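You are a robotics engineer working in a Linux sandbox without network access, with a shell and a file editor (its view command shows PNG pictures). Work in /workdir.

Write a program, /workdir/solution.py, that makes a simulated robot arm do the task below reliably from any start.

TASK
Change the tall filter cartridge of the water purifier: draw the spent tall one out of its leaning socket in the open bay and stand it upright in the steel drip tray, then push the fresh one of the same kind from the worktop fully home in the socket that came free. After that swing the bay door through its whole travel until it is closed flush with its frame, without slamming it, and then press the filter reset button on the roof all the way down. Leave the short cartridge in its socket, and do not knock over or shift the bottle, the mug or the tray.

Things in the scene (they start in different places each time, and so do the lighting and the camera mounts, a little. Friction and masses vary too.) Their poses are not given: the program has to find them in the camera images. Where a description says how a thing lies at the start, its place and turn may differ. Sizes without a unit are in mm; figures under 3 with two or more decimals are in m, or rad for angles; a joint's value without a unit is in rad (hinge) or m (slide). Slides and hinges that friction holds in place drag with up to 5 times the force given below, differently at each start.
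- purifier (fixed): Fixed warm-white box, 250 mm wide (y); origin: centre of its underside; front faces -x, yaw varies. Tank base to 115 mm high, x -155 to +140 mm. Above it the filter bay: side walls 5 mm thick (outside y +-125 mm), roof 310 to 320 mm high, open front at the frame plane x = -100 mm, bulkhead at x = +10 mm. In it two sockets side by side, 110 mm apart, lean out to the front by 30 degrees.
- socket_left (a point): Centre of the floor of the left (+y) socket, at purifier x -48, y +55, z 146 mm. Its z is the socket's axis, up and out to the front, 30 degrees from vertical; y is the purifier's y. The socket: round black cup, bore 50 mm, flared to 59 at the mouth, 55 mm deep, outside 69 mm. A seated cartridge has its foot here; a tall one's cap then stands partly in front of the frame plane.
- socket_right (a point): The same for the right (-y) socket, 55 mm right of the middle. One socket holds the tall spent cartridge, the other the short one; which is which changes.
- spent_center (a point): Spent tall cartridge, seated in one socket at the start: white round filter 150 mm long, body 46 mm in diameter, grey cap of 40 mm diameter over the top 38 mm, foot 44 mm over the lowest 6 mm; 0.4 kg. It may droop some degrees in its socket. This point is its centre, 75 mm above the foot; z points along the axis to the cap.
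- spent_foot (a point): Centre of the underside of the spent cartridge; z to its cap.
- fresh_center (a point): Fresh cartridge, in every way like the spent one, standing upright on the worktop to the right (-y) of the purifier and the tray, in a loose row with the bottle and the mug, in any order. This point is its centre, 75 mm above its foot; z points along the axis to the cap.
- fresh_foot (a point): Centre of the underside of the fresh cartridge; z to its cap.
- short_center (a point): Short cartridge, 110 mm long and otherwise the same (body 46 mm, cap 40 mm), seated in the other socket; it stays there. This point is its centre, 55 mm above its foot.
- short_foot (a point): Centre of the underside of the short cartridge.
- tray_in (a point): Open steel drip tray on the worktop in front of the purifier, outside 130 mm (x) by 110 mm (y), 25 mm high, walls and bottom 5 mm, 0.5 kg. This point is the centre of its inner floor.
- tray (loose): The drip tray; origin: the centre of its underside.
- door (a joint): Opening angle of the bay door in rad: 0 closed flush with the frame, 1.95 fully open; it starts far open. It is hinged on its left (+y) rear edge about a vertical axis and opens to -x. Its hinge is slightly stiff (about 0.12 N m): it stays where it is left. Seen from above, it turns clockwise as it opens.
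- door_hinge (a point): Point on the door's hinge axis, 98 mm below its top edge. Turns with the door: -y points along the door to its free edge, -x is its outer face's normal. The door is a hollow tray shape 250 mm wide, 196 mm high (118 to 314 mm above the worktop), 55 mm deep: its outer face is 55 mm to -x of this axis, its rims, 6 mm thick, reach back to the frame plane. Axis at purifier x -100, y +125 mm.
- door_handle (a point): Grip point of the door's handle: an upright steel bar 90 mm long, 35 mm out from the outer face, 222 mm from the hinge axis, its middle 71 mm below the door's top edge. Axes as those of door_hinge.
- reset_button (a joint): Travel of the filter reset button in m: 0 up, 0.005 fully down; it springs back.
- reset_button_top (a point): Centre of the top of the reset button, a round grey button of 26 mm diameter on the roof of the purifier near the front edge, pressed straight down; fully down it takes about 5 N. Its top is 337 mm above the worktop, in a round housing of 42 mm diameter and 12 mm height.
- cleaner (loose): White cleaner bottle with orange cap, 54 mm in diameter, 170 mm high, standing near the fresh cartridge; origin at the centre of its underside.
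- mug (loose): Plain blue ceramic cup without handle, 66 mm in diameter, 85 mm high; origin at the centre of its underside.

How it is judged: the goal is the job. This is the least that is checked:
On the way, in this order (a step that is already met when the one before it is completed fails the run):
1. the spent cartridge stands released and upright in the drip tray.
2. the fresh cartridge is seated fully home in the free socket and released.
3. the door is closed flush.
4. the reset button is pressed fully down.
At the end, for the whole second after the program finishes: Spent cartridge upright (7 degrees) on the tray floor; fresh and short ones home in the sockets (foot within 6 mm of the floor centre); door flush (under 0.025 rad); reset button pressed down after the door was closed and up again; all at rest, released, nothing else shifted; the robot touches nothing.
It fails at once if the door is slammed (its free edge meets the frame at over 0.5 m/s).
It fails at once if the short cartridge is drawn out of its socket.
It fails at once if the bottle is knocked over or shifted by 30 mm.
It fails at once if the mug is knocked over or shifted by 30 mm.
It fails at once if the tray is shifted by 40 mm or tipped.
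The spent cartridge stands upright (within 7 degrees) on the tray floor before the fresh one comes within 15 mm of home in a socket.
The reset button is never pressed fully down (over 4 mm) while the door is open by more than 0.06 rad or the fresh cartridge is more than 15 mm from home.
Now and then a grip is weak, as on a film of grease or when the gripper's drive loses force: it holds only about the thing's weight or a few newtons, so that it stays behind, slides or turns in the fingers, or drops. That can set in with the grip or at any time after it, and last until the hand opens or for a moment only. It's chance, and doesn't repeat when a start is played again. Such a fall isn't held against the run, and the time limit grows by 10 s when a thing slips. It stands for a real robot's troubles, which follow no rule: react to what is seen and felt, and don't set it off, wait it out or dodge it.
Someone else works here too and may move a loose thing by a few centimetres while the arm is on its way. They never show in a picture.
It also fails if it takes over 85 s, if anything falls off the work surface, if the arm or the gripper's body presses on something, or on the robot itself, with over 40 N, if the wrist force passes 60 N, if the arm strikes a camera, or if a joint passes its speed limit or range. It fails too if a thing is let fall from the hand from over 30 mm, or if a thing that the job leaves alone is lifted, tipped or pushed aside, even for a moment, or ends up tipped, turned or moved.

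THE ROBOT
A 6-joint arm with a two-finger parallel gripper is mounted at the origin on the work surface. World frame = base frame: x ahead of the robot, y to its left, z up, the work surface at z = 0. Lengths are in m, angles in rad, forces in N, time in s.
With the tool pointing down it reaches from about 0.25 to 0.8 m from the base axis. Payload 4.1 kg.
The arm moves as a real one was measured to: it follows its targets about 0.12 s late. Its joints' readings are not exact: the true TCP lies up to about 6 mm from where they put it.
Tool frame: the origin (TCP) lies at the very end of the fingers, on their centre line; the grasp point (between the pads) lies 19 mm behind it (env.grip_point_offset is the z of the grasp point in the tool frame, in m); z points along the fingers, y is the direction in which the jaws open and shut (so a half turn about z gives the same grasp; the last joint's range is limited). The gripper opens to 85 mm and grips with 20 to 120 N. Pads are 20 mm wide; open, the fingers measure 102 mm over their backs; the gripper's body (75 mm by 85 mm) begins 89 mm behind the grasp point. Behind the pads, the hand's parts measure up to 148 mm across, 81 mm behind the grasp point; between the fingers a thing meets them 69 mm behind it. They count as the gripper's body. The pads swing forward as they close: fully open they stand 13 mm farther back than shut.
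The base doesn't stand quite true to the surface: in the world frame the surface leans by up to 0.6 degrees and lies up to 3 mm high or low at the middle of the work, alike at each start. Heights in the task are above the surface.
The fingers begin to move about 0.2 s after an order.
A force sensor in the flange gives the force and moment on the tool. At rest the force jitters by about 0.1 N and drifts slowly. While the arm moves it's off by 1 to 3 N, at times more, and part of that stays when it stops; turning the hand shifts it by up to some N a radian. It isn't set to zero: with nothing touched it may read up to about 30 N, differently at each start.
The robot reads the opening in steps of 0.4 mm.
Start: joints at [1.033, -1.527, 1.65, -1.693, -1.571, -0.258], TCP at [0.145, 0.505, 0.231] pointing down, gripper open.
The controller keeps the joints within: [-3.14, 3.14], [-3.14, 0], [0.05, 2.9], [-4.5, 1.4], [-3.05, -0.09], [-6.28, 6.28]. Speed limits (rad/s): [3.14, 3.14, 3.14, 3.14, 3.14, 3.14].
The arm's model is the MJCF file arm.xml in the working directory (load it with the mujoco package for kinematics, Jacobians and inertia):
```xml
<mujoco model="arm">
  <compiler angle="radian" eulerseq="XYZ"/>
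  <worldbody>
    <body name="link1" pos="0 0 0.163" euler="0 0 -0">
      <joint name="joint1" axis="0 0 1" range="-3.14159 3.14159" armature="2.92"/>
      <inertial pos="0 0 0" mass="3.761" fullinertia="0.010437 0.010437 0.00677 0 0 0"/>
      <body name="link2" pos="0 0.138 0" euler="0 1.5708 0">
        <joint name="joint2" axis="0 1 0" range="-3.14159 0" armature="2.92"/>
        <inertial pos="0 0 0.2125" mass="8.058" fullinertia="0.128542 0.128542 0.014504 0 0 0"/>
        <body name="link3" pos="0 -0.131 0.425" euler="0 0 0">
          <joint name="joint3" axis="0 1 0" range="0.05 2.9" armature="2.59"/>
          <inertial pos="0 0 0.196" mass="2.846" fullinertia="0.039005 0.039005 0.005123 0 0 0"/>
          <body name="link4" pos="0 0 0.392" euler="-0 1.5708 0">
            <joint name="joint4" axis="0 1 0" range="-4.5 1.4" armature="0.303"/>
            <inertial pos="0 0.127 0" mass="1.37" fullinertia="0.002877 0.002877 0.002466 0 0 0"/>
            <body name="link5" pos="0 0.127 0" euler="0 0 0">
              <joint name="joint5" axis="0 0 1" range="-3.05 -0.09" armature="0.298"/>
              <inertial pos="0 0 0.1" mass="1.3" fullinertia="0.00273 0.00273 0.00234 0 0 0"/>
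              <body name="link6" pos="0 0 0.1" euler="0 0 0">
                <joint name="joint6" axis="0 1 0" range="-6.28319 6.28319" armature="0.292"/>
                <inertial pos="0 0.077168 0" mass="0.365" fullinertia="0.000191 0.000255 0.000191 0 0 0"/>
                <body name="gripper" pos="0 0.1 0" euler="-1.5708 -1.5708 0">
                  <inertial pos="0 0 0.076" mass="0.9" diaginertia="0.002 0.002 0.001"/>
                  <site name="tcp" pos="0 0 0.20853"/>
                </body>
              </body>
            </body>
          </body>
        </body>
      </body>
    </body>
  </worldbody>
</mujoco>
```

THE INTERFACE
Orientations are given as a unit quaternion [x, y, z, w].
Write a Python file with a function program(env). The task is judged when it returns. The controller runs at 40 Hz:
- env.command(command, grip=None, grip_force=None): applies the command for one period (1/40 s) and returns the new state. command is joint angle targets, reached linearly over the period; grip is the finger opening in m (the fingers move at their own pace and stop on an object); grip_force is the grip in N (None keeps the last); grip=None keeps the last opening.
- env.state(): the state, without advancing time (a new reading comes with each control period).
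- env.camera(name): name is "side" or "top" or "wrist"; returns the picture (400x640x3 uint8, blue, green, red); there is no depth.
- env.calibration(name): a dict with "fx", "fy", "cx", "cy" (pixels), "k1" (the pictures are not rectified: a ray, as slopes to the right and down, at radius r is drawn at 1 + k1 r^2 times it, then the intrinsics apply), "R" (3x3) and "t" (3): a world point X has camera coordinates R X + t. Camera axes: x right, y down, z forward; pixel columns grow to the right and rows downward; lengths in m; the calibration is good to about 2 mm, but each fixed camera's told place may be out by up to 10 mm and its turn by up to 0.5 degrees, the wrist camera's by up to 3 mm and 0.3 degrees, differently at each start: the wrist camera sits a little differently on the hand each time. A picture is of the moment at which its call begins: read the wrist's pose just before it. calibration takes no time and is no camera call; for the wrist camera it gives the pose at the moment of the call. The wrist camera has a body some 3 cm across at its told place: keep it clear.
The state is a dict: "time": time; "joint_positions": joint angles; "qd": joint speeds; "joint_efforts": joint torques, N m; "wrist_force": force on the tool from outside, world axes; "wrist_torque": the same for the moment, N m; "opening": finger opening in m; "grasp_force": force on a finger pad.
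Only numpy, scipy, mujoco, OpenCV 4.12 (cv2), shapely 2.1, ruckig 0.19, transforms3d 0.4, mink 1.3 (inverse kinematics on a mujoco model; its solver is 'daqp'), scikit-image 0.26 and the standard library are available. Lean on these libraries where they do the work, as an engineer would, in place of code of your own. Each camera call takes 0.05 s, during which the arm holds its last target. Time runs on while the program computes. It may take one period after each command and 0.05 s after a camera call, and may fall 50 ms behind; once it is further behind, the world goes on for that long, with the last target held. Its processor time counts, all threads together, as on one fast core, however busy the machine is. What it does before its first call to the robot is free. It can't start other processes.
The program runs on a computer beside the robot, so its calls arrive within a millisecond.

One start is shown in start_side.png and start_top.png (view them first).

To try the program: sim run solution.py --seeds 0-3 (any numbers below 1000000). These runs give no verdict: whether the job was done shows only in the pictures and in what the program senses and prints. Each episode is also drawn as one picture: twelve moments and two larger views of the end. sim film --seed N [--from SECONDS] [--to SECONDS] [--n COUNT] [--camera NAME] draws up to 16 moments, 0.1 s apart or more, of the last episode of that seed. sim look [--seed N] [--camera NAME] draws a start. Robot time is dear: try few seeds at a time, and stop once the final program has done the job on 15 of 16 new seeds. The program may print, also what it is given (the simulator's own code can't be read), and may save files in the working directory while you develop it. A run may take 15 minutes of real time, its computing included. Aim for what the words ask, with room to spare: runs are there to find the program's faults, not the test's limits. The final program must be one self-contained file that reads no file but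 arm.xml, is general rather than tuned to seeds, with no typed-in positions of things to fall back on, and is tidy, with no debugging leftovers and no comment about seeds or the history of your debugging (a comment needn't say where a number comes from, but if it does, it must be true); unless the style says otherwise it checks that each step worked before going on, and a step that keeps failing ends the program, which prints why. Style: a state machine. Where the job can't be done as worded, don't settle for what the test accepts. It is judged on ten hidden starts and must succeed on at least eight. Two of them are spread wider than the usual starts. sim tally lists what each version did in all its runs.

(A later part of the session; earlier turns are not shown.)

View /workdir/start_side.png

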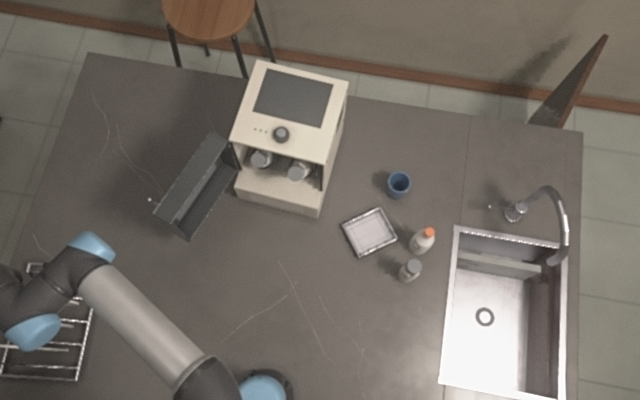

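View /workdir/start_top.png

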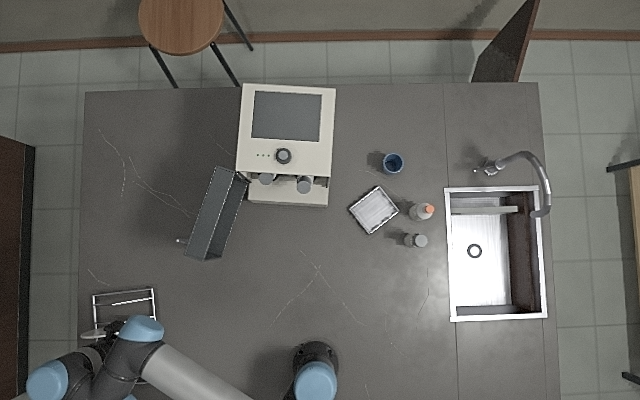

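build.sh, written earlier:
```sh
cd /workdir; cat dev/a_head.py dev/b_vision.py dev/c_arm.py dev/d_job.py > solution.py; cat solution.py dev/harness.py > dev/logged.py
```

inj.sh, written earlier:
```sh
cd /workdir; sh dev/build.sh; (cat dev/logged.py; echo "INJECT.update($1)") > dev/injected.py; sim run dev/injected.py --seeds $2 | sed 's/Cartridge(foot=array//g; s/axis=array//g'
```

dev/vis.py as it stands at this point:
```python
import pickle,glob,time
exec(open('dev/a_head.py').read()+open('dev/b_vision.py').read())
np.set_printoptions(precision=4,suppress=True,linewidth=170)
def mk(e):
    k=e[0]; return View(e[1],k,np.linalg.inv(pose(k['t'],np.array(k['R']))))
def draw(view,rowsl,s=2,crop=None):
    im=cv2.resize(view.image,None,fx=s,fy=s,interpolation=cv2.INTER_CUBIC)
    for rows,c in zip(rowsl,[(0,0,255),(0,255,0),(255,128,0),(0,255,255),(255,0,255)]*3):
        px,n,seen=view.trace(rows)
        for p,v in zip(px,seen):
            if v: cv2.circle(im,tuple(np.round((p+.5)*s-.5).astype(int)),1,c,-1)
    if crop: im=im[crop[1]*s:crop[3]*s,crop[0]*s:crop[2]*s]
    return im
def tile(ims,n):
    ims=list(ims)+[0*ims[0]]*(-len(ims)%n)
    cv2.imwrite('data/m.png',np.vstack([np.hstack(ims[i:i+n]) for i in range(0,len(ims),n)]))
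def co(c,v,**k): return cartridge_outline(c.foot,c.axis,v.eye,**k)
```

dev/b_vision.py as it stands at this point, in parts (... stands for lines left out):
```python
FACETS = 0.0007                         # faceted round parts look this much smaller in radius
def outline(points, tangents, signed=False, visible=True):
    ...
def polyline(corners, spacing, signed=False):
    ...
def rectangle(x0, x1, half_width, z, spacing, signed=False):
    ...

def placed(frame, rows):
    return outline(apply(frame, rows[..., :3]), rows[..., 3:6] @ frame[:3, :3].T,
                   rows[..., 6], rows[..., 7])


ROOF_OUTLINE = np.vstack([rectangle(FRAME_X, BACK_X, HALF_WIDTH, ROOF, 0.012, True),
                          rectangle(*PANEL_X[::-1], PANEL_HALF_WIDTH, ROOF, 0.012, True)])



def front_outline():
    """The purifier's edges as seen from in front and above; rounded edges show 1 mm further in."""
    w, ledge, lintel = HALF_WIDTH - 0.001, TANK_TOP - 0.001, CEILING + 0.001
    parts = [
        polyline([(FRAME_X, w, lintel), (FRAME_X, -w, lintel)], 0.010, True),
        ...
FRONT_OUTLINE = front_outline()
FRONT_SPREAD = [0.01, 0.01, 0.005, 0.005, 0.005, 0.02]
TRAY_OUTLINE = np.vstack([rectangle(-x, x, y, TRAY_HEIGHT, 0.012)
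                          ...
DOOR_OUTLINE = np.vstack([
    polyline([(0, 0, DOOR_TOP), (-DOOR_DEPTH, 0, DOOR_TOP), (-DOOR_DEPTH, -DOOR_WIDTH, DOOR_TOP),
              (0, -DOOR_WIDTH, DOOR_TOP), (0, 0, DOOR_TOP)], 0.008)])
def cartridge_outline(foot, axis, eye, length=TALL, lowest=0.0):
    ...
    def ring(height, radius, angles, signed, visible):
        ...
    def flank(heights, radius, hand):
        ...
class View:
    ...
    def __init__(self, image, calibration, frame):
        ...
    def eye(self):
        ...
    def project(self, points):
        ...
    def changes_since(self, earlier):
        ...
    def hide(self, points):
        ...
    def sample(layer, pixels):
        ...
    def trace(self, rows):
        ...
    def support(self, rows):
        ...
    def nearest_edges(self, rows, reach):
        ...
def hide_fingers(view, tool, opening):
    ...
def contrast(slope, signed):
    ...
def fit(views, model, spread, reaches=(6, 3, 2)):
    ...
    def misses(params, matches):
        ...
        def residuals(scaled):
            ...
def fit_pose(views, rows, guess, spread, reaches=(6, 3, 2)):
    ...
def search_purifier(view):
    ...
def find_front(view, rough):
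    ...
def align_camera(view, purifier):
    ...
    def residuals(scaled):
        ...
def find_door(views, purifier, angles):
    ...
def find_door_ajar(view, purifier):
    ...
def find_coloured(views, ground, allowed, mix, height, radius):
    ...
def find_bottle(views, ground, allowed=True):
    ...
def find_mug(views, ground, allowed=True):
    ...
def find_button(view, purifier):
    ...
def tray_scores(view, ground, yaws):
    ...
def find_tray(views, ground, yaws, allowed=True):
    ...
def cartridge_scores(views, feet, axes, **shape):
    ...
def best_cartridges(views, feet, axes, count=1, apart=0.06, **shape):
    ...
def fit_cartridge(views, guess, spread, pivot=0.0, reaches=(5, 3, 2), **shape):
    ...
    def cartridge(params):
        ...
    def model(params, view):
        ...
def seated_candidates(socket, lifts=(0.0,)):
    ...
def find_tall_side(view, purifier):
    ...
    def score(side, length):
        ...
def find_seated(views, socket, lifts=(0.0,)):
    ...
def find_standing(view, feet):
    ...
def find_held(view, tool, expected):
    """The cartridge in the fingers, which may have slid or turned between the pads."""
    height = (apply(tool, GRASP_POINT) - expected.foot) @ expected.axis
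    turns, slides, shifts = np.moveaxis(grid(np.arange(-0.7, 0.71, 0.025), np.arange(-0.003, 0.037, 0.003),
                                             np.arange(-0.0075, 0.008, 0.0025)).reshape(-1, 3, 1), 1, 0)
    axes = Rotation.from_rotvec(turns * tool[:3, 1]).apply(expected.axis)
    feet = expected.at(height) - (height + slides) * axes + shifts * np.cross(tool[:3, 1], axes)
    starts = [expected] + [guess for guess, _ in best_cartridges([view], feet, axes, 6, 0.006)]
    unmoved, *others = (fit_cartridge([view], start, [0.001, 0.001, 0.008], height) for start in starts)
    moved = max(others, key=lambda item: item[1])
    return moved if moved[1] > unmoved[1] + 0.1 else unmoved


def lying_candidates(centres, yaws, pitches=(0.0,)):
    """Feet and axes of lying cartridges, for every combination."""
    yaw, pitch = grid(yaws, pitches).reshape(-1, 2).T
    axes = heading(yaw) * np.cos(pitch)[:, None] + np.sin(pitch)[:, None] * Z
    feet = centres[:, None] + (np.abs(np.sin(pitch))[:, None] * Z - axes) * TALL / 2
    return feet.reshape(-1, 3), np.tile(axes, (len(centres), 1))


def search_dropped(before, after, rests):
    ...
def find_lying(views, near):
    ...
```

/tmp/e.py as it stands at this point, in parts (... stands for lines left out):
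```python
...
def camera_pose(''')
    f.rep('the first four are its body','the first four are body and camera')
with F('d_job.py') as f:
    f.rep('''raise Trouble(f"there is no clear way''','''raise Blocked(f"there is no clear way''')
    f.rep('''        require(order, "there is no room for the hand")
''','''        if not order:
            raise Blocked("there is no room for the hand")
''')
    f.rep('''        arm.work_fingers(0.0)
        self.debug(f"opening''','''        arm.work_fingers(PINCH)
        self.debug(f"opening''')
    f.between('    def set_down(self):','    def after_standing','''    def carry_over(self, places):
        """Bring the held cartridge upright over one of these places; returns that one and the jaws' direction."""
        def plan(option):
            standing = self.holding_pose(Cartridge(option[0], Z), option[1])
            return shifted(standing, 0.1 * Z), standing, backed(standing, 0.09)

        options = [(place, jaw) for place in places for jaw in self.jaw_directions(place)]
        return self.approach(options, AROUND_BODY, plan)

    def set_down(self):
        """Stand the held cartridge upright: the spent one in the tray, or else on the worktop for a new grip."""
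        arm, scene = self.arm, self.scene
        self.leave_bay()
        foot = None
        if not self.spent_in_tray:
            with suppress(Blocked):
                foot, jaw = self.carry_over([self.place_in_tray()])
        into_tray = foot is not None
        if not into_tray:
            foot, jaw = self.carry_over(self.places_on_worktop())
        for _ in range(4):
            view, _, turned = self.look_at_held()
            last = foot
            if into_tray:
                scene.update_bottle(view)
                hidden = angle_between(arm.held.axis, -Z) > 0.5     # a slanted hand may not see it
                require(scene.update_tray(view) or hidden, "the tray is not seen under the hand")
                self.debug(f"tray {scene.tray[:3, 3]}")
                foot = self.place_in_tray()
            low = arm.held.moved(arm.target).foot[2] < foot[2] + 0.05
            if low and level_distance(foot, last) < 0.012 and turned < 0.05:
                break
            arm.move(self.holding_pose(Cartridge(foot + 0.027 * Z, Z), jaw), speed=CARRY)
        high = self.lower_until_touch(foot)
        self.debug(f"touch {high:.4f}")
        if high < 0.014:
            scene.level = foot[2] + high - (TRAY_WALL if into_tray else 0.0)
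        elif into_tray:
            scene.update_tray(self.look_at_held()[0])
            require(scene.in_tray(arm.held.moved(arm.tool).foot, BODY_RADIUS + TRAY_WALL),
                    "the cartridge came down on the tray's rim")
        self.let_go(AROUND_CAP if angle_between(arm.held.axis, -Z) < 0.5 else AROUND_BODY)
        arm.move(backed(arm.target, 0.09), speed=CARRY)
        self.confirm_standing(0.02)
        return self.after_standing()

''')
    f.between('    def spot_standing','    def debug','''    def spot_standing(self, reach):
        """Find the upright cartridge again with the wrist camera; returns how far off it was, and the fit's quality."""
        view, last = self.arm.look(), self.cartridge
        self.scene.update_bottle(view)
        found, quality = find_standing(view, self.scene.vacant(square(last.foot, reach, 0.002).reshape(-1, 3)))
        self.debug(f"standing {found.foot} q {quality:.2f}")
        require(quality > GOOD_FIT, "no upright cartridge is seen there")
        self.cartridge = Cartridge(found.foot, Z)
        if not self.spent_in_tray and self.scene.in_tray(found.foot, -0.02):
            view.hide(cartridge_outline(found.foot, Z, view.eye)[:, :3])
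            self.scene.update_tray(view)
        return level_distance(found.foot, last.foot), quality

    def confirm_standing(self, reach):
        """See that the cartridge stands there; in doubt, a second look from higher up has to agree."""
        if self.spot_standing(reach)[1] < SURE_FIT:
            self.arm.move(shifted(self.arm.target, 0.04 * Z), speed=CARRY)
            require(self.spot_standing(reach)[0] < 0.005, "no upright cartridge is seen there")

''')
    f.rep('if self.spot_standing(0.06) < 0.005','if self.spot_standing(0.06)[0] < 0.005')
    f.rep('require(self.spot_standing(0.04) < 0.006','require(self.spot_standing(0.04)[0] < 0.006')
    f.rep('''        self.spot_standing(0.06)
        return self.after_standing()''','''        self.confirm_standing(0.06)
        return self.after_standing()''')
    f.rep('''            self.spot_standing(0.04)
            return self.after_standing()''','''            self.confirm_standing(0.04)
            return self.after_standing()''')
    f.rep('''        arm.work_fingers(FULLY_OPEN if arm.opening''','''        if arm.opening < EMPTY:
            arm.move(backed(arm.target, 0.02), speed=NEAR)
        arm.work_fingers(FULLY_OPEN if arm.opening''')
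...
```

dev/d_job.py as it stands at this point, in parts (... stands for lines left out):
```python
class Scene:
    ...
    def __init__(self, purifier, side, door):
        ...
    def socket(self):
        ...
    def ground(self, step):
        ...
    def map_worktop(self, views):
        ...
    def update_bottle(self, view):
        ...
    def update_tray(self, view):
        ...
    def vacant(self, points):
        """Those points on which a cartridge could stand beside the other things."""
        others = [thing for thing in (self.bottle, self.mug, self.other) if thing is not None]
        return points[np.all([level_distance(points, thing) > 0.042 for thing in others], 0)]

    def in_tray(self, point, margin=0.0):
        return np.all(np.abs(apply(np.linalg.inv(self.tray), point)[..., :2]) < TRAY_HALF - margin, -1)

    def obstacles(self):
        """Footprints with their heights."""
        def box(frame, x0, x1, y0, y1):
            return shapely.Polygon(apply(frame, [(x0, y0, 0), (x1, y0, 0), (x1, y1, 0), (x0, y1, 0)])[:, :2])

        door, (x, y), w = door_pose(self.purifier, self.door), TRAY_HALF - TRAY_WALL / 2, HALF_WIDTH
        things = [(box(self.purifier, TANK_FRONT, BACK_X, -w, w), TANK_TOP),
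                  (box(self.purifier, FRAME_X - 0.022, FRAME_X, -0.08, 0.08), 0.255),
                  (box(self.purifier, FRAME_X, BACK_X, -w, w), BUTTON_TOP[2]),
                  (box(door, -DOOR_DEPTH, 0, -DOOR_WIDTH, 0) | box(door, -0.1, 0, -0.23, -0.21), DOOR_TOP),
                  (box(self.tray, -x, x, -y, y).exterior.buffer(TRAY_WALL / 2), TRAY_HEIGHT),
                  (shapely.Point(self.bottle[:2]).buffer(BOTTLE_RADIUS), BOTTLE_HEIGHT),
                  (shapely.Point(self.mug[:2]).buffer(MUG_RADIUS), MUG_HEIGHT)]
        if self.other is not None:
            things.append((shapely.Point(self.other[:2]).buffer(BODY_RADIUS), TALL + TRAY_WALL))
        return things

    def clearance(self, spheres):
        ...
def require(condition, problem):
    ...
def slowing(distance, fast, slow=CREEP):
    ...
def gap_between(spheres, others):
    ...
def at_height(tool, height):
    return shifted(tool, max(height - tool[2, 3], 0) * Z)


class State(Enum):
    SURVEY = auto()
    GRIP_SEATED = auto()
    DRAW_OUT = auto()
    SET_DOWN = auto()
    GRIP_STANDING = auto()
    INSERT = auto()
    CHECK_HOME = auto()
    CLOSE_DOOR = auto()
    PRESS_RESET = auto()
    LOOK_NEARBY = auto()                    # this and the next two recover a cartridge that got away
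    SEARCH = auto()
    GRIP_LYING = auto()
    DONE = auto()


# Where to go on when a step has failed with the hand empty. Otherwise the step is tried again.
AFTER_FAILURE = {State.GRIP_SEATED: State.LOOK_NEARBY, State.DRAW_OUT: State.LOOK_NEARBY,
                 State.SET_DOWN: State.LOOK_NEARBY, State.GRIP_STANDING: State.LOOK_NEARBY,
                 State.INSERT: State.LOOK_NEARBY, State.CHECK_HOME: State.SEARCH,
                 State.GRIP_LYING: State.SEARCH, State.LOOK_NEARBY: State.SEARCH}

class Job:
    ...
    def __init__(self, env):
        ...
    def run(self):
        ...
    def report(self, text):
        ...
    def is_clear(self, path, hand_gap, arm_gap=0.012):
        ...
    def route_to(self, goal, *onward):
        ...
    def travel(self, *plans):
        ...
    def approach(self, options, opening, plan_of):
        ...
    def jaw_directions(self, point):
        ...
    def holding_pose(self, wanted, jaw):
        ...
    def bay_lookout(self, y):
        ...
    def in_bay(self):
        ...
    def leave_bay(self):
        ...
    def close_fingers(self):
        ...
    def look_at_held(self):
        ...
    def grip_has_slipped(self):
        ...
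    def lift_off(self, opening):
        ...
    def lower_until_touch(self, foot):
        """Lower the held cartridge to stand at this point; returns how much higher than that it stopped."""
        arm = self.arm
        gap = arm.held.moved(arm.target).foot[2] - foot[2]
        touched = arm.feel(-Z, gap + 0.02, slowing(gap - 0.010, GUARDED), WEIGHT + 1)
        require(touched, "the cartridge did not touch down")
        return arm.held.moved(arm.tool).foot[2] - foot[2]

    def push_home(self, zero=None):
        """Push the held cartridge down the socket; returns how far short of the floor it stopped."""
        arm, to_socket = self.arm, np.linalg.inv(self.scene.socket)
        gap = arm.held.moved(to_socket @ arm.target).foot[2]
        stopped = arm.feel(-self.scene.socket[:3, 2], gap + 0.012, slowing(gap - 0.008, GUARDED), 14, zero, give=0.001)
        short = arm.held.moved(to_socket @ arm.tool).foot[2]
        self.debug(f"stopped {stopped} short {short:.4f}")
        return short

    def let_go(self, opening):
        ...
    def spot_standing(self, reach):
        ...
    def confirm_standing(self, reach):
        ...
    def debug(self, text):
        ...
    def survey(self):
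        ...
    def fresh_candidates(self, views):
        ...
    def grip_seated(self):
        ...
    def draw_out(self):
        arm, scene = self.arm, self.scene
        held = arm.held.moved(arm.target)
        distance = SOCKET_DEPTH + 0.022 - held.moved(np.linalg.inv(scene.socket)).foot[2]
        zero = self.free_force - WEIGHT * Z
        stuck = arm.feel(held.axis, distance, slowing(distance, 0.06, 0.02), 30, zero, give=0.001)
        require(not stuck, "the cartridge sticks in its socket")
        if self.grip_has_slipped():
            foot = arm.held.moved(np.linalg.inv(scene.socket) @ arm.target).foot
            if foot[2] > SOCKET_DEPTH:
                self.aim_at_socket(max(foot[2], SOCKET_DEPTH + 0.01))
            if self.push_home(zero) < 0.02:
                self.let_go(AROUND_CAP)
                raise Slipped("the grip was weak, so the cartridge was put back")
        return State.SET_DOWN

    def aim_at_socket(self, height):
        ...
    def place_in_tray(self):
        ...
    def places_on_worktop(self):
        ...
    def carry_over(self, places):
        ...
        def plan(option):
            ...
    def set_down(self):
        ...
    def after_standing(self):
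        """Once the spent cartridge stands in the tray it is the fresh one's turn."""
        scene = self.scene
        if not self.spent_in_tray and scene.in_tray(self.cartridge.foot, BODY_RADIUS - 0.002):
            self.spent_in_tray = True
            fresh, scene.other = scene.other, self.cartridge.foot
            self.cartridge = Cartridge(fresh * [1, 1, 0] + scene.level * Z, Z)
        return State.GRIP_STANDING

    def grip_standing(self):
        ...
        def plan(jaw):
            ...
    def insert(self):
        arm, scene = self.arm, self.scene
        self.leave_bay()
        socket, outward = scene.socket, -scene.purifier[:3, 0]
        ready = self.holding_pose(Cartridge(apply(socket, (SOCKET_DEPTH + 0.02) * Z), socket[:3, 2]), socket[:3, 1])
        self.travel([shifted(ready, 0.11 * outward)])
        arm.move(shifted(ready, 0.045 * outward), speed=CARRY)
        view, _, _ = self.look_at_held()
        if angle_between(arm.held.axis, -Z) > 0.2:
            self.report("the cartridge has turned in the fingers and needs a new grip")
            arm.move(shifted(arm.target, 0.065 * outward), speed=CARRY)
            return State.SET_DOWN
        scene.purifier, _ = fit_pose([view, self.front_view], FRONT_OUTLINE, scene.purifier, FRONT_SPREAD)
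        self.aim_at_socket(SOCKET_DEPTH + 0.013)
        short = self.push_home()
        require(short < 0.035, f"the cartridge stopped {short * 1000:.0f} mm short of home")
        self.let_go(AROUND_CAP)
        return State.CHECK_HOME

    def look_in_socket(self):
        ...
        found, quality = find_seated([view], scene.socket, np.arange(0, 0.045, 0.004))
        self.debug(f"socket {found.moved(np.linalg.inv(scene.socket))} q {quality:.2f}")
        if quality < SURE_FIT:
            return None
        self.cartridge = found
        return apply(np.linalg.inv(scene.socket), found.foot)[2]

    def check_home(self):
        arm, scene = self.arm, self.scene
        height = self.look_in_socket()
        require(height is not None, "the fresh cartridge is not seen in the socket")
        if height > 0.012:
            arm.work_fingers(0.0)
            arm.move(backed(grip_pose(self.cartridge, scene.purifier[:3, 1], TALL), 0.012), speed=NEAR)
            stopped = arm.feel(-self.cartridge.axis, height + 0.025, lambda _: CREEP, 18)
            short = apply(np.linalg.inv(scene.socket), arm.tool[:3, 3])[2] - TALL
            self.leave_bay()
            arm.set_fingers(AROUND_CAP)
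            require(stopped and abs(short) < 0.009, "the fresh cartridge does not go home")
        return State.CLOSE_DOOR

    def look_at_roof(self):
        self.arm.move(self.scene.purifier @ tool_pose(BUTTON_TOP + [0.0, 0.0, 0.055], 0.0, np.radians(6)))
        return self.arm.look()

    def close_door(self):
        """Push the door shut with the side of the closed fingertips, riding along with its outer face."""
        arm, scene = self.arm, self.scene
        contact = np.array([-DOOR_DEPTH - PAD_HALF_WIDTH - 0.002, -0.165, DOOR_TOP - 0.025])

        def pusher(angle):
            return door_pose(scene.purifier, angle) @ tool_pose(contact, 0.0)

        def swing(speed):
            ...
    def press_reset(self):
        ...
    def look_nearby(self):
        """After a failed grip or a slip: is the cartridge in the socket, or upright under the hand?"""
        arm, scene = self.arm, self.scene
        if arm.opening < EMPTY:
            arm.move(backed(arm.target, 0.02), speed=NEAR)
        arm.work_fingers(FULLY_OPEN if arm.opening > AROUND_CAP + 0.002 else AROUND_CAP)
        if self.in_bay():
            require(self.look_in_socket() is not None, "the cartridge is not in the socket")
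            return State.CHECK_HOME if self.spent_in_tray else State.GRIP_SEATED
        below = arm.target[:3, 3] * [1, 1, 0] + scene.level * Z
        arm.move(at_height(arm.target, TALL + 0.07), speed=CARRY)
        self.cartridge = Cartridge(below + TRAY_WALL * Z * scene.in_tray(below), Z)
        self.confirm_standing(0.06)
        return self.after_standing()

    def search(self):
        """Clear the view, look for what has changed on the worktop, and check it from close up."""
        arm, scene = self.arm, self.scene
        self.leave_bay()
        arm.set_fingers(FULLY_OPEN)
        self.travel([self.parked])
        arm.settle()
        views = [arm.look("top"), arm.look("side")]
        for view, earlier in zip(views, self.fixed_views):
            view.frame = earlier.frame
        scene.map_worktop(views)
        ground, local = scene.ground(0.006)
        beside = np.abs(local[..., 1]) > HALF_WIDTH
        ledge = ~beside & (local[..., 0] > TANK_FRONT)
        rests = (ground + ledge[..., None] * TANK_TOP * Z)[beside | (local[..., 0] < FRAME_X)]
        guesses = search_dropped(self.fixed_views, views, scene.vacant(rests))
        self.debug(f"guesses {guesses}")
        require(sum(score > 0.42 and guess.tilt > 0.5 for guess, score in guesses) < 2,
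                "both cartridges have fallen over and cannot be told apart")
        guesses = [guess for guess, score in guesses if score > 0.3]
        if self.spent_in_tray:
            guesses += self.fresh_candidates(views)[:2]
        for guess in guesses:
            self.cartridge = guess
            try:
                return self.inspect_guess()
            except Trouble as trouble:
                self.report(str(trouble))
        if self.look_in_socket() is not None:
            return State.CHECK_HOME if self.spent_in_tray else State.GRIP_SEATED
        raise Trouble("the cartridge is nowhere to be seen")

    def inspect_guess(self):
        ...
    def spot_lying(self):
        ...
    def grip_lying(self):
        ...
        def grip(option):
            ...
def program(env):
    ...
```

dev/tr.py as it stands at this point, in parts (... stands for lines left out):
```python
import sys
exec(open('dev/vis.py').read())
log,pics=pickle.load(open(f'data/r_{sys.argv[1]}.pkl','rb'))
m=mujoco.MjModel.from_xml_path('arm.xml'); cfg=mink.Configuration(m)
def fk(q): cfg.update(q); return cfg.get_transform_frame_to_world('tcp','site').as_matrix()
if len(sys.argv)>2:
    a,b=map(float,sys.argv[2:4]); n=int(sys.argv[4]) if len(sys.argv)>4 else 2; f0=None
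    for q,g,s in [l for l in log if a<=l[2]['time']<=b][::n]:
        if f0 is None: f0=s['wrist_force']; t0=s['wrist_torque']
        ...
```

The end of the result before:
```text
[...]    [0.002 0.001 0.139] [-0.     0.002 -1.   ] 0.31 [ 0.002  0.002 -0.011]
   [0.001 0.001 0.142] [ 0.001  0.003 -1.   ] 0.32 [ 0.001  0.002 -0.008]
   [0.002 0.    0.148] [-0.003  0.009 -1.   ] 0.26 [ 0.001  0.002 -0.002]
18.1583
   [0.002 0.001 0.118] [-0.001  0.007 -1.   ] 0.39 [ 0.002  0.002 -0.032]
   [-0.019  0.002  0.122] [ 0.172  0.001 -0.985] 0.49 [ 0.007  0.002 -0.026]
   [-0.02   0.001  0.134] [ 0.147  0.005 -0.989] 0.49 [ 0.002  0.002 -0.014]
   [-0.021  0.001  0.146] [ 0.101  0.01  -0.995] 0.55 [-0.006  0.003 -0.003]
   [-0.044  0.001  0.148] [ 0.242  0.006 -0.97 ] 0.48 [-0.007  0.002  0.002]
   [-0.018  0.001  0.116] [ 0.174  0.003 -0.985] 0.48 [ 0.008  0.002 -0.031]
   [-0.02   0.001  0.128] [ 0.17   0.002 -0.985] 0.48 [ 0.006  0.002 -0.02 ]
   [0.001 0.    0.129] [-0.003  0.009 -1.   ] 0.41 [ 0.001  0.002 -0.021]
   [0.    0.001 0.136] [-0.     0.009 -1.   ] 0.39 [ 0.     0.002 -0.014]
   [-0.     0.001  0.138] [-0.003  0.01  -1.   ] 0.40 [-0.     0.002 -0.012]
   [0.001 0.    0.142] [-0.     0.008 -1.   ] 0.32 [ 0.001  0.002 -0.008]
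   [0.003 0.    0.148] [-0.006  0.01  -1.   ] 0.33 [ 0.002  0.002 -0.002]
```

```bash
cd /workdir && cat > /tmp/e.py <<'E'
exec(open('dev/ed.py').read())
with F('b_vision.py') as f:
    f.between('    starts = [expected] + [guess','\n\ndef lying_candidates','''    straight = np.abs(turns[:, 0]) < 0.01
    guesses = (best_cartridges([view], feet[straight], axes[straight], 2, 0.004)
               + best_cartridges([view], feet, axes, 4, 0.006))
    unmoved, *others = (fit_cartridge([view], start, [0.001, 0.001, 0.008], height)
                        for start in [expected] + [guess for guess, _ in guesses])

    def merit(item):
        """A cartridge turned end-on to the camera has a short outline, which fits by chance more easily."""
        cartridge, quality = item
        sight = view.eye - expected.at(height)
        return quality - np.clip(angle_between(expected.axis, sight) - angle_between(cartridge.axis, sight), 0, 0.2)

    moved = max(others, key=merit)
    return moved if merit(moved) > unmoved[1] + 0.1 else unmoved
''')
    f.rep('0.012, True)])\n\n\n\n','0.012, True)])\n\n\n')
with F('d_job.py') as f:
    f.between('        if high < 0.014:','        self.let_go(AROUND_CAP if','''        if abs(high) < 0.010:
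            scene.level = foot[2] + high - (TRAY_WALL if into_tray else 0.0)
        elif into_tray:
            scene.update_tray(arm.look())
            require(scene.in_tray(foot, BODY_RADIUS + TRAY_WALL), "the cartridge came down on the tray's rim")
''')
    f.rep('''        arm.move(backed(arm.target, 0.09), speed=CARRY)
        self.confirm_standing(0.02)
''','''        arm.move(backed(arm.target, 0.09), speed=CARRY)
        self.cartridge = scene.standing_at(foot)
        self.confirm_standing(0.025)
''')
    f.rep('''    def obstacles(self):''','''    def standing_at(self, point):
        """An upright cartridge under this point, on the worktop or on the tray's floor."""
        return Cartridge(point * [1, 1, 0] + (self.level + TRAY_WALL * self.in_tray(point)) * Z, Z)

    def obstacles(self):''')
    f.rep('''            fresh, scene.other = scene.other, self.cartridge.foot
            self.cartridge = Cartridge(fresh * [1, 1, 0] + scene.level * Z, Z)
''','''            self.cartridge, scene.other = scene.standing_at(scene.other), self.cartridge.foot
''')
    f.rep('''        below = arm.target[:3, 3] * [1, 1, 0] + scene.level * Z
''','')
    f.rep('Cartridge(below + TRAY_WALL * Z * scene.in_tray(below), Z)','scene.standing_at(arm.target[:3, 3])')
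    f.rep('def push_home(self, zero=None)','def push_in(self, zero=None)').rep('self.push_home(','self.push_in(')
    f.rep('''        stopped = arm.feel(-self.scene.socket[:3, 2], gap + 0.012, slowing(gap - 0.008, GUARDED), 14, zero, give=0.001)
        short = arm.held.moved(to_socket @ arm.tool).foot[2]
        self.debug(f"stopped {stopped} short {short:.4f}")
        return short
''','''        arm.feel(-self.scene.socket[:3, 2], gap + 0.012, slowing(gap - 0.008, GUARDED), 14, zero, give=0.001)
        self.debug(f"short {arm.held.moved(to_socket @ arm.tool).foot[2]:.4f}")
        return arm.held.moved(to_socket @ arm.tool).foot[2]
''')
    f.rep('''        self.let_go(AROUND_CAP)
        return State.CHECK_HOME
''','''        self.let_go(AROUND_CAP)
        return State.CHECK_HOME if abs(short) < HOME else State.PUSH_HOME
''')
    f.between('    def check_home','    def look_at_roof','''    def check_home(self):
        height = self.look_in_socket()
        require(height is not None, "the fresh cartridge is not seen in the socket")
        return State.CLOSE_DOOR if height < 0.012 else State.PUSH_HOME

    def push_home(self):
        """Press on the cap of the released cartridge with the closed fingertips until it meets the floor."""
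        arm, scene = self.arm, self.scene
        height = self.look_in_socket()
        require(height is not None, "the fresh cartridge is not seen in the socket")
        arm.work_fingers(0.0)
        on_cap = grip_pose(Cartridge(self.cartridge.at(TALL), scene.socket[:3, 2]), scene.socket[:3, 1], 0.0)
        arm.move(backed(on_cap, 0.02), speed=NEAR, bump=10)
        stopped = arm.feel(on_cap[:3, 2], height + 0.035, slowing(0.012, GUARDED), 14)
        short = apply(np.linalg.inv(scene.socket), arm.tool[:3, 3])[2] - TALL
        self.debug(f"pushed {stopped} {short:.4f}")
        self.leave_bay()
        require(stopped and abs(short) < HOME, f"the fresh cartridge stays {short * 1000:.0f} mm short of home")
        return State.CLOSE_DOOR

''')
    f.rep('return State.CHECK_HOME if self.spent_in_tray else','return State.PUSH_HOME if self.spent_in_tray else')
    f.rep('''    CHECK_HOME = auto()
''','''    CHECK_HOME = auto()
    PUSH_HOME = auto()                      # only if the insertion did not end on the socket's floor
''')
    f.rep('''State.CHECK_HOME: State.SEARCH,
                 State.GRIP_LYING: State.SEARCH, State.LOOK_NEARBY: State.SEARCH}''','''State.CHECK_HOME: State.SEARCH,
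                 State.PUSH_HOME: State.LOOK_NEARBY, State.GRIP_LYING: State.SEARCH,
                 State.LOOK_NEARBY: State.SEARCH}''')
    f.rep('''        if arm.opening < EMPTY:
            arm.move(backed(arm.target, 0.02), speed=NEAR)
''','''        if arm.opening < EMPTY:
            arm.move(backed(arm.target, 0.02), speed=NEAR)
''')
with F('a_head.py') as f:
    f.rep('TRIES = 4 ','HOME = 0.007                                          # a stop felt this near the socket\'s floor is the floor\nTRIES = 4 ')
E
python /tmp/e.py; sh dev/inj.sh "{'16049':(1,6.1,0.05,0.6),'05566':(2,7.0,0.05,1.5)}" 105,107 | cut -c1-150
```

```text
seed 105: ran (49.58 s, 3.05 s of it while the program computed)
  peaks (forces smoothed over 0.04 s; joint_speed as a share of its limit): {'wrist_N': 15.0, 'joint_speed': 0.63}; upsets: ['fresh was moved 29 mm at
  printed:
    tag 16049
      0.0 s  SURVEY
      3.6 s        purifier [ 0.7069  0.1137 -0.0017] q 0.83 side -1 0.71 door 1.84 0.97 tray [ 0.4427 -0.2167] fresh [ 0.3549 -0.4183 -0.0017]
      3.6 s  GRIP_SEATED
      5.3 s        seated ([0.0013, 0.    , 0.0011]), ([-0.0608, -0.0033,  0.9981])) q 0.53
      7.2 s        opening 0.0360 force 70.4
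      7.2 s  DRAW_OUT
      8.9 s        held ([0.0019, 0.001 , 0.1173]), ([-0.0069,  0.0009, -1.    ])) q 0.59 slide -0.0003
      8.9 s  SET_DOWN
     11.9 s        held ([0.0012, 0.001 , 0.1176]), ([-0.0008,  0.0035, -1.    ])) q 0.64 slide 0.0002
     11.9 s        tray [ 0.4419 -0.2181 -0.0017]
     13.2 s        held ([0.0009, 0.0013, 0.1175]), ([-0.0009,  0.0046, -1.    ])) q 0.56 slide -0.0000
     13.2 s        tray [ 0.4379 -0.2162 -0.0017]
     13.2 s  ** injected (1, 6.1, 0.05, 0.6)
     14.1 s        touch 0.0241
     15.9 s        standing [ 0.4395 -0.2248  0.0034] q 0.57
     15.9 s  GRIP_STANDING
     17.6 s        standing [ 0.3545 -0.4228 -0.0015] q 0.63
     18.5 s        standing [ 0.377  -0.4035 -0.0012] q 0.54
     19.8 s        standing [ 0.3769 -0.404  -0.0008] q 0.54
     20.9 s        standing [ 0.3768 -0.4043 -0.0002] q 0.58
     21.6 s        opening 0.0364 force 70.5
     22.2 s        held ([0.0009, 0.0006, 0.1172]), ([-0.0029,  0.0023, -1.    ])) q 0.53 slide 0.0002
     22.2 s  INSERT
     25.8 s        held ([0.0014, 0.0003, 0.1168]), ([-0.0071,  0.0061, -1.    ])) q 0.63 slide -0.0004
     30.7 s        short -0.0029
     31.2 s  CHECK_HOME
     33.0 s        socket ([0.0016, 0.0001, 0.0063]), ([-0.0961, -0.0067,  0.9953])) q 0.70
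     33.0 s  CLOSE_DOOR
     35.8 s        door 1.838 1.791 q 0.37
     42.9 s        stopped True felt -0.011
     44.0 s        ajar -0.000
     44.0 s  PRESS_RESET
     44.1 s        button [-0.0558 -0.0014  0.337 ] q 0.79
     48.3 s        touch 0.0017 stroke 0.0047
     48.3 s  Done: cartridge changed, door closed, reset pressed.
seed 107: ran (47.64 s, 2.67 s of it while the program computed)
  peaks (forces smoothed over 0.04 s; joint_speed as a share of its limit): {'wrist_N': 15.68, 'joint_speed': 0.63}
  printed:
    tag 05566
      0.0 s  SURVEY
      3.9 s        purifier [ 0.7085  0.0618 -0.0038] q 0.71 side -1 0.84 door 1.66 0.86 tray [ 0.3984 -0.2735] fresh [ 0.5685 -0.4022 -0.0038]
      3.9 s  GRIP_SEATED
      5.6 s        seated ([0.001 , 0.    , 0.0012]), ([-0.0468, -0.0006,  0.9989])) q 0.47
      7.5 s        opening 0.0364 force 70.3
      7.5 s  DRAW_OUT
      9.2 s        held ([0.0028, 0.0003, 0.1172]), ([-0.0138, -0.0023, -0.9999])) q 0.62 slide -0.0004
      9.2 s  SET_DOWN
     12.2 s        held ([0.0021, 0.0004, 0.1168]), ([-0.0129,  0.0017, -0.9999])) q 0.74 slide -0.0004
     12.2 s        tray [ 0.3905 -0.271  -0.0038]
     13.5 s        held ([0.0022, 0.0004, 0.1171]), ([-0.013 ,  0.0039, -0.9999])) q 0.67 slide 0.0003
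     13.5 s        tray [ 0.3902 -0.2706 -0.0038]
     15.2 s        touch 0.0058
     16.7 s        standing [ 0.3902 -0.271   0.0069] q 0.68
     16.7 s  GRIP_STANDING
     18.1 s        standing [ 0.5609 -0.4022  0.002 ] q 0.68
     19.0 s        standing [ 0.5611 -0.4023  0.0017] q 0.69
     20.1 s        standing [ 0.5614 -0.4024  0.0014] q 0.69
     20.7 s        opening 0.0360 force 71.1
     21.4 s        held ([-0.0002,  0.0003,  0.1181]), ([ 0.0005,  0.003 , -1.    ])) q 0.69 slide 0.0002
     21.4 s  INSERT
     24.8 s        held ([0.0003, 0.0004, 0.1177]), ([-0.0028,  0.0051, -1.    ])) q 0.64 slide -0.0004
     27.6 s  ** injected (2, 7.0, 0.05, 1.5)
     29.5 s        short 0.0022
     30.0 s  CHECK_HOME
     31.8 s        socket ([ 0.0023, -0.0001,  0.003 ]), ([-0.1153,  0.0007,  0.9933])) q 0.73
     31.8 s  CLOSE_DOOR
     34.4 s        door 1.657 1.668 q 0.80
     41.1 s        stopped True felt -0.001
     42.2 s        ajar -0.000
     42.2 s  PRESS_RESET
     42.3 s        button [-0.0577  0.0002  0.3369] q 0.65
     46.3 s        touch 0.0034 stroke 0.0049
     46.3 s  Done: cartridge changed, door closed, reset pressed.
seed 105 drawn, picture: /workdir/pics/film_65_105.png
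seed 107 drawn, picture: /workdir/pics/film_65_107.png
2 run
```

```bash
cd /workdir && sh dev/inj.sh "{'23463':(2,6.9,0.05,0.35),'05566':(2,6.8,0.05,0.35)}" 100,107 | cut -c1-150 | awk '/^seed|peaks/{print;p=0} /INSERT/{p=1} /CLOSE_DOOR/{print;p=0} p||/Done|Giving/'
```

```text
seed 100: ran (61.49 s, 2.77 s of it while the program computed)
  peaks (forces smoothed over 0.04 s; joint_speed as a share of its limit): {'wrist_N': 15.21, 'joint_speed': 0.65}
     34.9 s  INSERT
     38.9 s        held ([0.0007, 0.    , 0.1179]), ([-0.0023,  0.0008, -1.    ])) q 0.75 slide -0.0002
     43.5 s        short 0.0016
     44.0 s  CHECK_HOME
     45.8 s        socket ([ 0.0026, -0.0004,  0.0037]), ([-0.1347,  0.0156,  0.9908])) q 0.80
     45.8 s  CLOSE_DOOR
     60.2 s  Done: cartridge changed, door closed, reset pressed.
seed 107: ran (53.96 s, 2.93 s of it while the program computed)
  peaks (forces smoothed over 0.04 s; joint_speed as a share of its limit): {'wrist_N': 13.57, 'joint_speed': 0.63}
     27.7 s  INSERT
     31.1 s        held ([0.0009, 0.0003, 0.1158]), ([-0.01  ,  0.0023, -0.9999])) q 0.62 slide -0.0008
     35.8 s        short -0.0007
     36.3 s  CHECK_HOME
     38.1 s        socket ([0.002 , 0.0001, 0.0068]), ([-0.1244, -0.0055,  0.9922])) q 0.70
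     38.1 s  CLOSE_DOOR
     52.7 s  Done: cartridge changed, door closed, reset pressed.
seed 100 drawn, picture: /workdir/pics/film_67_100.png
seed 107 drawn, picture: /workdir/pics/film_67_107.png
```

```bash
cd /workdir && sed -i 's#| sed .s/Cartridge(foot=array//g; s/axis=array//g.#& | tee data/inj_last.txt#' dev/inj.sh && cat dev/inj.sh && cat > /tmp/g.py <<'E'
import pickle,sys
log,pics=pickle.load(open(f'data/r_{sys.argv[1]}.pkl','rb'))
last=None
for q,g,s in log:
    k=(g,round(s['grasp_force']/30),round(s['opening']/0.012))
    if k!=last: print('%.2f'%s['time'],g,'%.1f %.0f'%(s['opening']*1000,s['grasp_force']),end=' | ')
    last=k
print()
E
python /tmp/g.py 23463; python /tmp/g.py 05566
```

View /workdir/pics/film_67_100.png

```text
cd /workdir; sh dev/build.sh; (cat dev/logged.py; echo "INJECT.update($1)") > dev/injected.py; sim run dev/injected.py --seeds $2 | sed 's/Cartridge(foot=array//g; s/axis=array//g' | tee data/inj_last.txt
0.12 0.0 85.3 0 | 0.38 0.0 75.8 0 | 0.45 0.0 64.4 0 | 0.53 0.0 53.1 0 | 0.62 0.0 38.3 0 | 0.70 0.0 26.9 0 | 0.78 0.0 15.9 0 | 0.85 0.0 4.5 0 | 4.39 0.064 0.0 0 | 4.62 0.064 6.1 0 | 4.72 0.064 20.8 0 | 4.79 0.064 32.2 0 | 4.87 0.064 43.6 0 | 4.94 0.064 54.6 0 | 6.77 0.026 64.1 0 | 7.04 0.026 50.4 0 | 7.12 0.026 39.4 7 | 7.14 0.026 36.4 63 | 7.39 0.026 38.7 23 | 7.47 0.026 39.0 12 | 7.97 0.026 26.9 0 | 8.54 0.064 26.2 0 | 8.77 0.064 31.8 0 | 8.84 0.064 43.2 0 | 8.92 0.064 54.6 0 | 12.79 0.026 64.1 0 | 13.07 0.026 50.4 0 | 13.14 0.026 39.4 8 | 13.17 0.026 36.4 63 | 13.97 0.026 28.0 0 | 14.54 0.064 26.2 0 | 14.77 0.064 31.8 0 | 14.84 0.064 43.2 0 | 14.92 0.064 54.6 0 | 18.84 0.026 64.1 0 | 19.12 0.026 50.4 0 | 19.19 0.026 39.4 7 | 19.22 0.026 36.4 63 | 27.91 0.064 36.0 71 | 28.11 0.064 38.7 24 | 28.13 0.064 42.1 0 | 28.23 0.064 56.8 0 | 33.74 0.026 64.1 0 | 34.02 0.026 50.4 0 | 34.09 0.026 39.4 7 | 34.12 0.026 36.4 62 | 43.49 0.064 36.0 72 | 43.69 0.064 38.7 24 | 43.72 0.064 42.1 0 | 43.82 0.064 56.8 0 | 45.87 0.0 64.1 0 | 46.14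 0.0 50.4 0 | 46.22 0.0 39.4 0 | 46.29 0.0 28.0 0 | 46.37 0.0 16.7 0 | 46.44 0.0 5.7 0 | 
0.12 0.0 85.3 0 | 0.38 0.0 75.8 0 | 0.45 0.0 64.4 0 | 0.53 0.0 53.1 0 | 0.62 0.0 38.3 0 | 0.70 0.0 26.9 0 | 0.78 0.0 15.9 0 | 0.85 0.0 4.5 0 | 4.73 0.064 0.0 0 | 4.96 0.064 6.1 0 | 5.06 0.064 20.8 0 | 5.13 0.064 32.2 0 | 5.21 0.064 43.6 0 | 5.28 0.064 54.6 0 | 7.13 0.026 64.1 0 | 7.41 0.026 50.4 0 | 7.48 0.026 39.4 8 | 7.51 0.026 36.4 66 | 7.76 0.026 37.9 41 | 7.83 0.026 39.0 12 | 8.36 0.026 28.4 0 | 8.93 0.064 26.2 0 | 9.16 0.064 31.8 0 | 9.23 0.064 43.2 0 | 9.31 0.064 54.6 0 | 13.18 0.026 64.1 0 | 13.46 0.026 50.4 0 | 13.53 0.026 39.4 7 | 13.56 0.026 36.4 66 | 20.59 0.026 38.7 22 | 20.62 0.026 42.1 0 | 20.99 0.026 40.2 0 | 21.02 0.026 37.1 41 | 21.04 0.026 35.2 71 | 21.32 0.064 38.7 19 | 21.52 0.064 40.9 0 | 21.54 0.064 44.7 0 | 21.62 0.064 55.7 0 | 26.52 0.026 64.1 0 | 26.79 0.026 50.4 0 | 26.87 0.026 39.4 8 | 26.89 0.026 36.8 70 | 35.78 0.064 36.4 72 | 35.98 0.064 39.0 18 | 36.01 0.064 42.4 0 | 36.11 0.064 57.6 0 | 38.13 0.0 64.1 0 | 38.41 0.0 50.4 0 | 38.48 0.0 39.4 0 | 38.56 0.0 28.0 0 | 38.63 0.0 16.7 0 | 38.71 0.0 5.7 0 |
```

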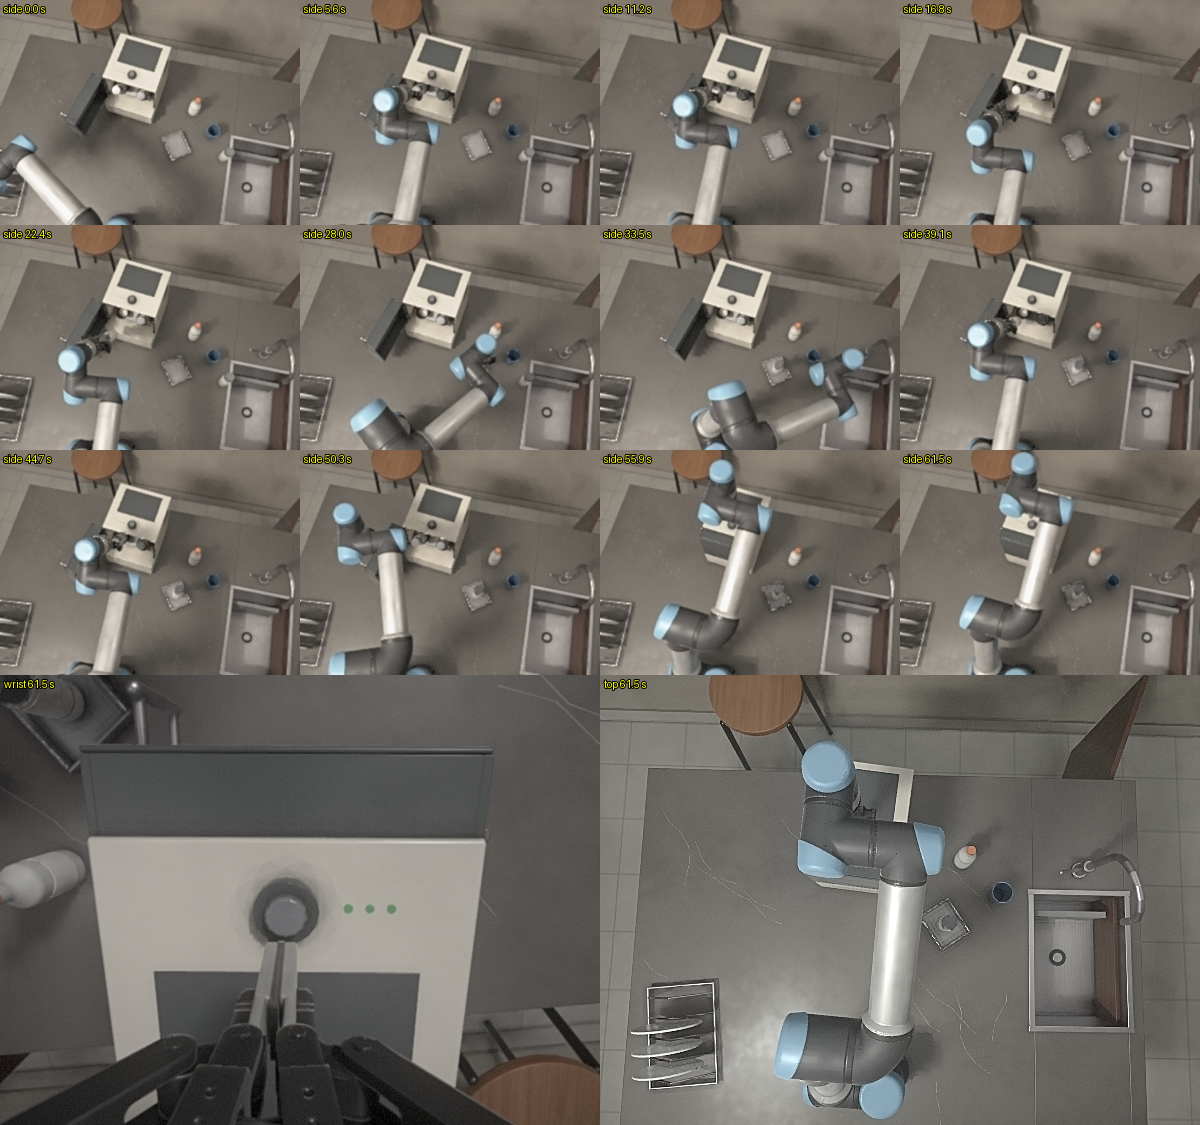

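```bash
cd /workdir && python dev/tr.py 23463 13.0 14.2 2; python dev/tr.py 23463 19.1 20.2 3
```

```bash
cd /workdir && sh dev/build.sh && (cat dev/logged.py; echo "Job.check_home = lambda self: State.PUSH_HOME") > dev/injected.py && sim run dev/injected.py --seeds 101,102 | sed 's/Cartridge(foot=array//g; s/axis=array//g' > data/inj_last.txt;  cut -c1-170 data/inj_last.txt | awk '/^seed|peaks/{print;p=0} /INSERT/{p=1} /CLOSE_DOOR/{print;p=0} p||/Done|Giving|failed/'
```

```text
13.017 [611.4 138.8 249.1] [0. 0. 0.] F [0. 0. 0.] M [0. 0. 0.] 0.026 58.0 0.0
13.067 [611.4 138.8 249.1] [ 0.  0. -0.] F [-0.3  0.  -0.1] M [-0.    0.01  0.03] 0.026 50.4 0.0
13.117 [611.4 138.8 249.1] [-0.  0.  0.] F [-0.  -0.2 -0.2] M [0.03 0.02 0.02] 0.026 43.2 0.0
13.167 [611.6 138.8 249.6] [-0.2  0.1 -0.5] F [-5.8 -0.3 11.5] M [-0.39 -0.11 -0.18] 0.026 36.4 63.1
13.217 [611.6 138.8 249.9] [-0.2  0.1 -0.8] F [-4.7 -0.7  6.6] M [-0.3   0.25 -0.15] 0.026 36.0 70.6
13.267 [611.5 138.8 249.9] [-0.2  0.  -0.8] F [-4.4 -0.5  6.3] M [-0.32  0.27 -0.17] 0.026 36.0 70.6
13.317 [611.5 138.8 249.8] [-0.5  0.1 -0.1] F [-4.2 -0.9  5.7] M [-0.29  0.25 -0.15] 0.026 36.0 70.6
13.367 [611.3 138.8 249.9] [-1.   0.1  1.1] F [-0.2 -0.7  0.5] M [-0.29 -0.16 -0.14] 0.026 36.0 70.2
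13.417 [610.8 138.8 250. ] [-1.8  0.2  3. ] F [ 1.  -0.6 -2.7] M [-0.2   0.09 -0.1 ] 0.026 36.0 70.2
13.467 [609.9 138.8 250.9] [-2.5  0.3  4.7] F [ 1.4 -0.5 -3.3] M [-0.08  0.18 -0.04] 0.026 36.0 70.3
13.517 [608.8 138.9 252.6] [-2.9  0.4  5.5] F [ 1.8 -0.1 -3.8] M [-0.11  0.19 -0.06] 0.026 35.6 70.2
13.567 [607.4 139.  254.9] [-3.1  0.4  5.8] F [ 1.9  0.1 -3.6] M [-0.06  0.17 -0.05] 0.026 35.6 70.2
13.617 [606.  139.2 257.4] [-3.2  0.4  5.8] F [ 1.4 -0.5 -3.7] M [-0.06  0.17 -0.02] 0.026 35.2 70.2
13.667 [604.4 139.4 260. ] [-3.2  0.4  5.9] F [ 2.  -0.3 -3.2] M [-0.02  0.15 -0.02] 0.026 34.9 70.2
13.717 [602.9 139.5 262.6] [-3.2  0.4  5.8] F [ 1.3 -0.5 -2.8] M [-0.01  0.12  0.  ] 0.026 34.5 70.2
13.767 [601.4 139.7 265.1] [-3.2  0.3  5.8] F [ 1.5 -0.5 -2.8] M [-0.    0.12 -0.01] 0.026 34.5 70.1
13.817 [599.8 139.8 267.7] [-3.2  0.3  5.8] F [ 2.6 -0.4 -3.1] M [0.02 0.11 0.01] 0.026 34.1 70.1
13.867 [598.3 140.  270.3] [-3.2  0.3  5.8] F [ 1.8 -0.5 -2.8] M [0.04 0.09 0.03] 0.026 33.4 70.1
13.917 [596.8 140.1 272.9] [-3.2  0.3  5.8] F [ 1.1  0.4 -3.3] M [0.02 0.09 0.01] 0.026 32.6 70.0
13.967 [595.3 140.3 275.6] [-3.3  0.3  5.6] F [ 0.8 -0.3  0.4] M [-0.02 -0.07 -0.  ] 0.026 28.0 0.0
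14.017 [593.8 140.4 278.3] [-1.9  0.2  3. ] F [ 0.5  0.2 -0.5] M [-0.    0.02  0.  ] 0.026 26.2 0.0
14.067 [592.8 140.6 280.1] [-1.2  0.1  1.7] F [ 0.1 -0.  -0.5] M [ 0.01 -0.    0.01] 0.026 26.2 0.0
14.117 [592.2 140.6 281. ] [-1.4  0.1  2.1] F [ 0.7  0.3 -0.3] M [0.   0.   0.02] 0.026 26.2 0.0
14.167 [591.5 140.7 281.9] [-2.2  0.2  3.5] F [ 0.5 -0.6 -0.8] M [ 0.02 -0.01  0.  ] 0.026 26.2 0.0
19.117 [611.  139.4 249.1] [-0.  0.  0.] F [0. 0. 0.] M [0. 0. 0.] 0.026 50.4 0.0
19.192 [611.  139.4 249.1] [-0.  0. -0.] F [-2.9  2.4  4.4] M [ 0.65 -0.09  0.43] 0.026 39.4 6.9
19.267 [611.2 139.4 249.9] [-0.2  0.  -0.8] F [-4.4 -0.7  6.1] M [-0.19  0.25 -0.12] 0.026 36.0 70.6
19.342 [611.1 139.4 249.8] [-0.3  0.  -0.5] F [-4.  -0.3  5.6] M [-0.19  0.25 -0.13] 0.026 36.0 70.6
19.417 [610.9 139.4 249.9] [-1.   0.1  1. ] F [-0.9 -0.4  0.9] M [-0.07  0.26 -0.06] 0.026 36.0 70.4
19.492 [610.  139.5 250.2] [-2.   0.2  3.8] F [ 2.6 -1.2 -3.7] M [ 0.   -0.18  0.02] 0.026 36.0 70.3
19.567 [608.5 139.6 252.5] [-2.8  0.4  5.3] F [ 3.4 -0.8 -3.9] M [-0.04 -0.22 -0.  ] 0.026 36.0 70.3
19.642 [606.6 139.8 255.9] [-3.   0.4  5.6] F [ 2.7 -0.1 -3.8] M [-0.01 -0.13  0.  ] 0.026 36.0 70.3
19.717 [604.4 140.  259.5] [-3.2  0.4  5.8] F [ 2.7 -0.4 -3.7] M [-0.01 -0.08 -0.  ] 0.026 36.0 70.3
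19.792 [602.1 140.3 263.3] [-3.2  0.4  5.8] F [ 2.5 -0.8 -3.2] M [-0.01 -0.05  0.  ] 0.026 36.0 70.3
19.867 [599.8 140.6 267.1] [-3.2  0.4  5.9] F [ 2.4 -0.9 -3.2] M [-0.02 -0.05 -0.  ] 0.026 36.0 70.3
19.942 [597.4 140.8 271. ] [-3.2  0.4  5.9] F [ 2.9 -0.8 -3. ] M [-0.01 -0.02  0.  ] 0.026 36.0 70.3
20.017 [595.1 141.1 274.8] [-3.2  0.4  5.9] F [ 2.6 -0.3 -3.3] M [-0.  0.  0.] 0.026 36.0 70.3
20.092 [592.8 141.3 278.6] [-3.2  0.4  5.9] F [ 1.5 -0.3 -3.9] M [-0.    0.01 -0.  ] 0.026 36.0 70.3
20.167 [590.5 141.6 282.5] [-3.3  0.4  5.9] F [ 1.6 -0.  -4.1] M [ 0.01  0.09 -0.01] 0.026 36.0 70.3
```

```text
seed 101: ran (59.17 s, 3.04 s of it while the program computed)
  peaks (forces smoothed over 0.04 s; joint_speed as a share of its limit): {'wrist_N': 14.47, 'joint_speed': 0.62}
     22.4 s  GRIP_STANDING failed: the grip was weak, so the cartridge was put back
     27.7 s  INSERT
     31.1 s        held ([-0.0002, -0.0001,  0.1187]), ([ 0.0006,  0.0026, -1.    ])) q 0.69 slide 0.0001
     35.7 s        short 0.0007
     36.2 s  CHECK_HOME
     36.2 s  PUSH_HOME
     38.0 s        socket ([0.0023, 0.0002, 0.0073]), ([-0.1432, -0.0059,  0.9897])) q 0.83
     42.2 s        pushed True -0.0008
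     43.1 s  CLOSE_DOOR
     57.9 s  Done: cartridge changed, door closed, reset pressed.
seed 102: ran (52.61 s, 2.91 s of it while the program computed)
  peaks (forces smoothed over 0.04 s; joint_speed as a share of its limit): {'wrist_N': 15.12, 'joint_speed': 0.62}; upsets: ['fresh was moved 26 mm at 13.4 s']
     21.8 s  INSERT
     25.7 s        held ([0.0002, 0.0003, 0.1173]), ([-0.0031, -0.002 , -1.    ])) q 0.69 slide -0.0003
     30.2 s        short 0.0018
     30.7 s  CHECK_HOME
     30.7 s  PUSH_HOME
     32.5 s        socket ([ 0.0022, -0.0002,  0.0072]), ([-0.1395,  0.0132,  0.9901])) q 0.82
     36.3 s        pushed True 0.0033
     37.2 s  CLOSE_DOOR
     51.3 s  Done: cartridge changed, door closed, reset pressed.
seed 101 drawn, picture: /workdir/pics/film_69_101.png
seed 102 drawn, picture: /workdir/pics/film_69_102.png
```

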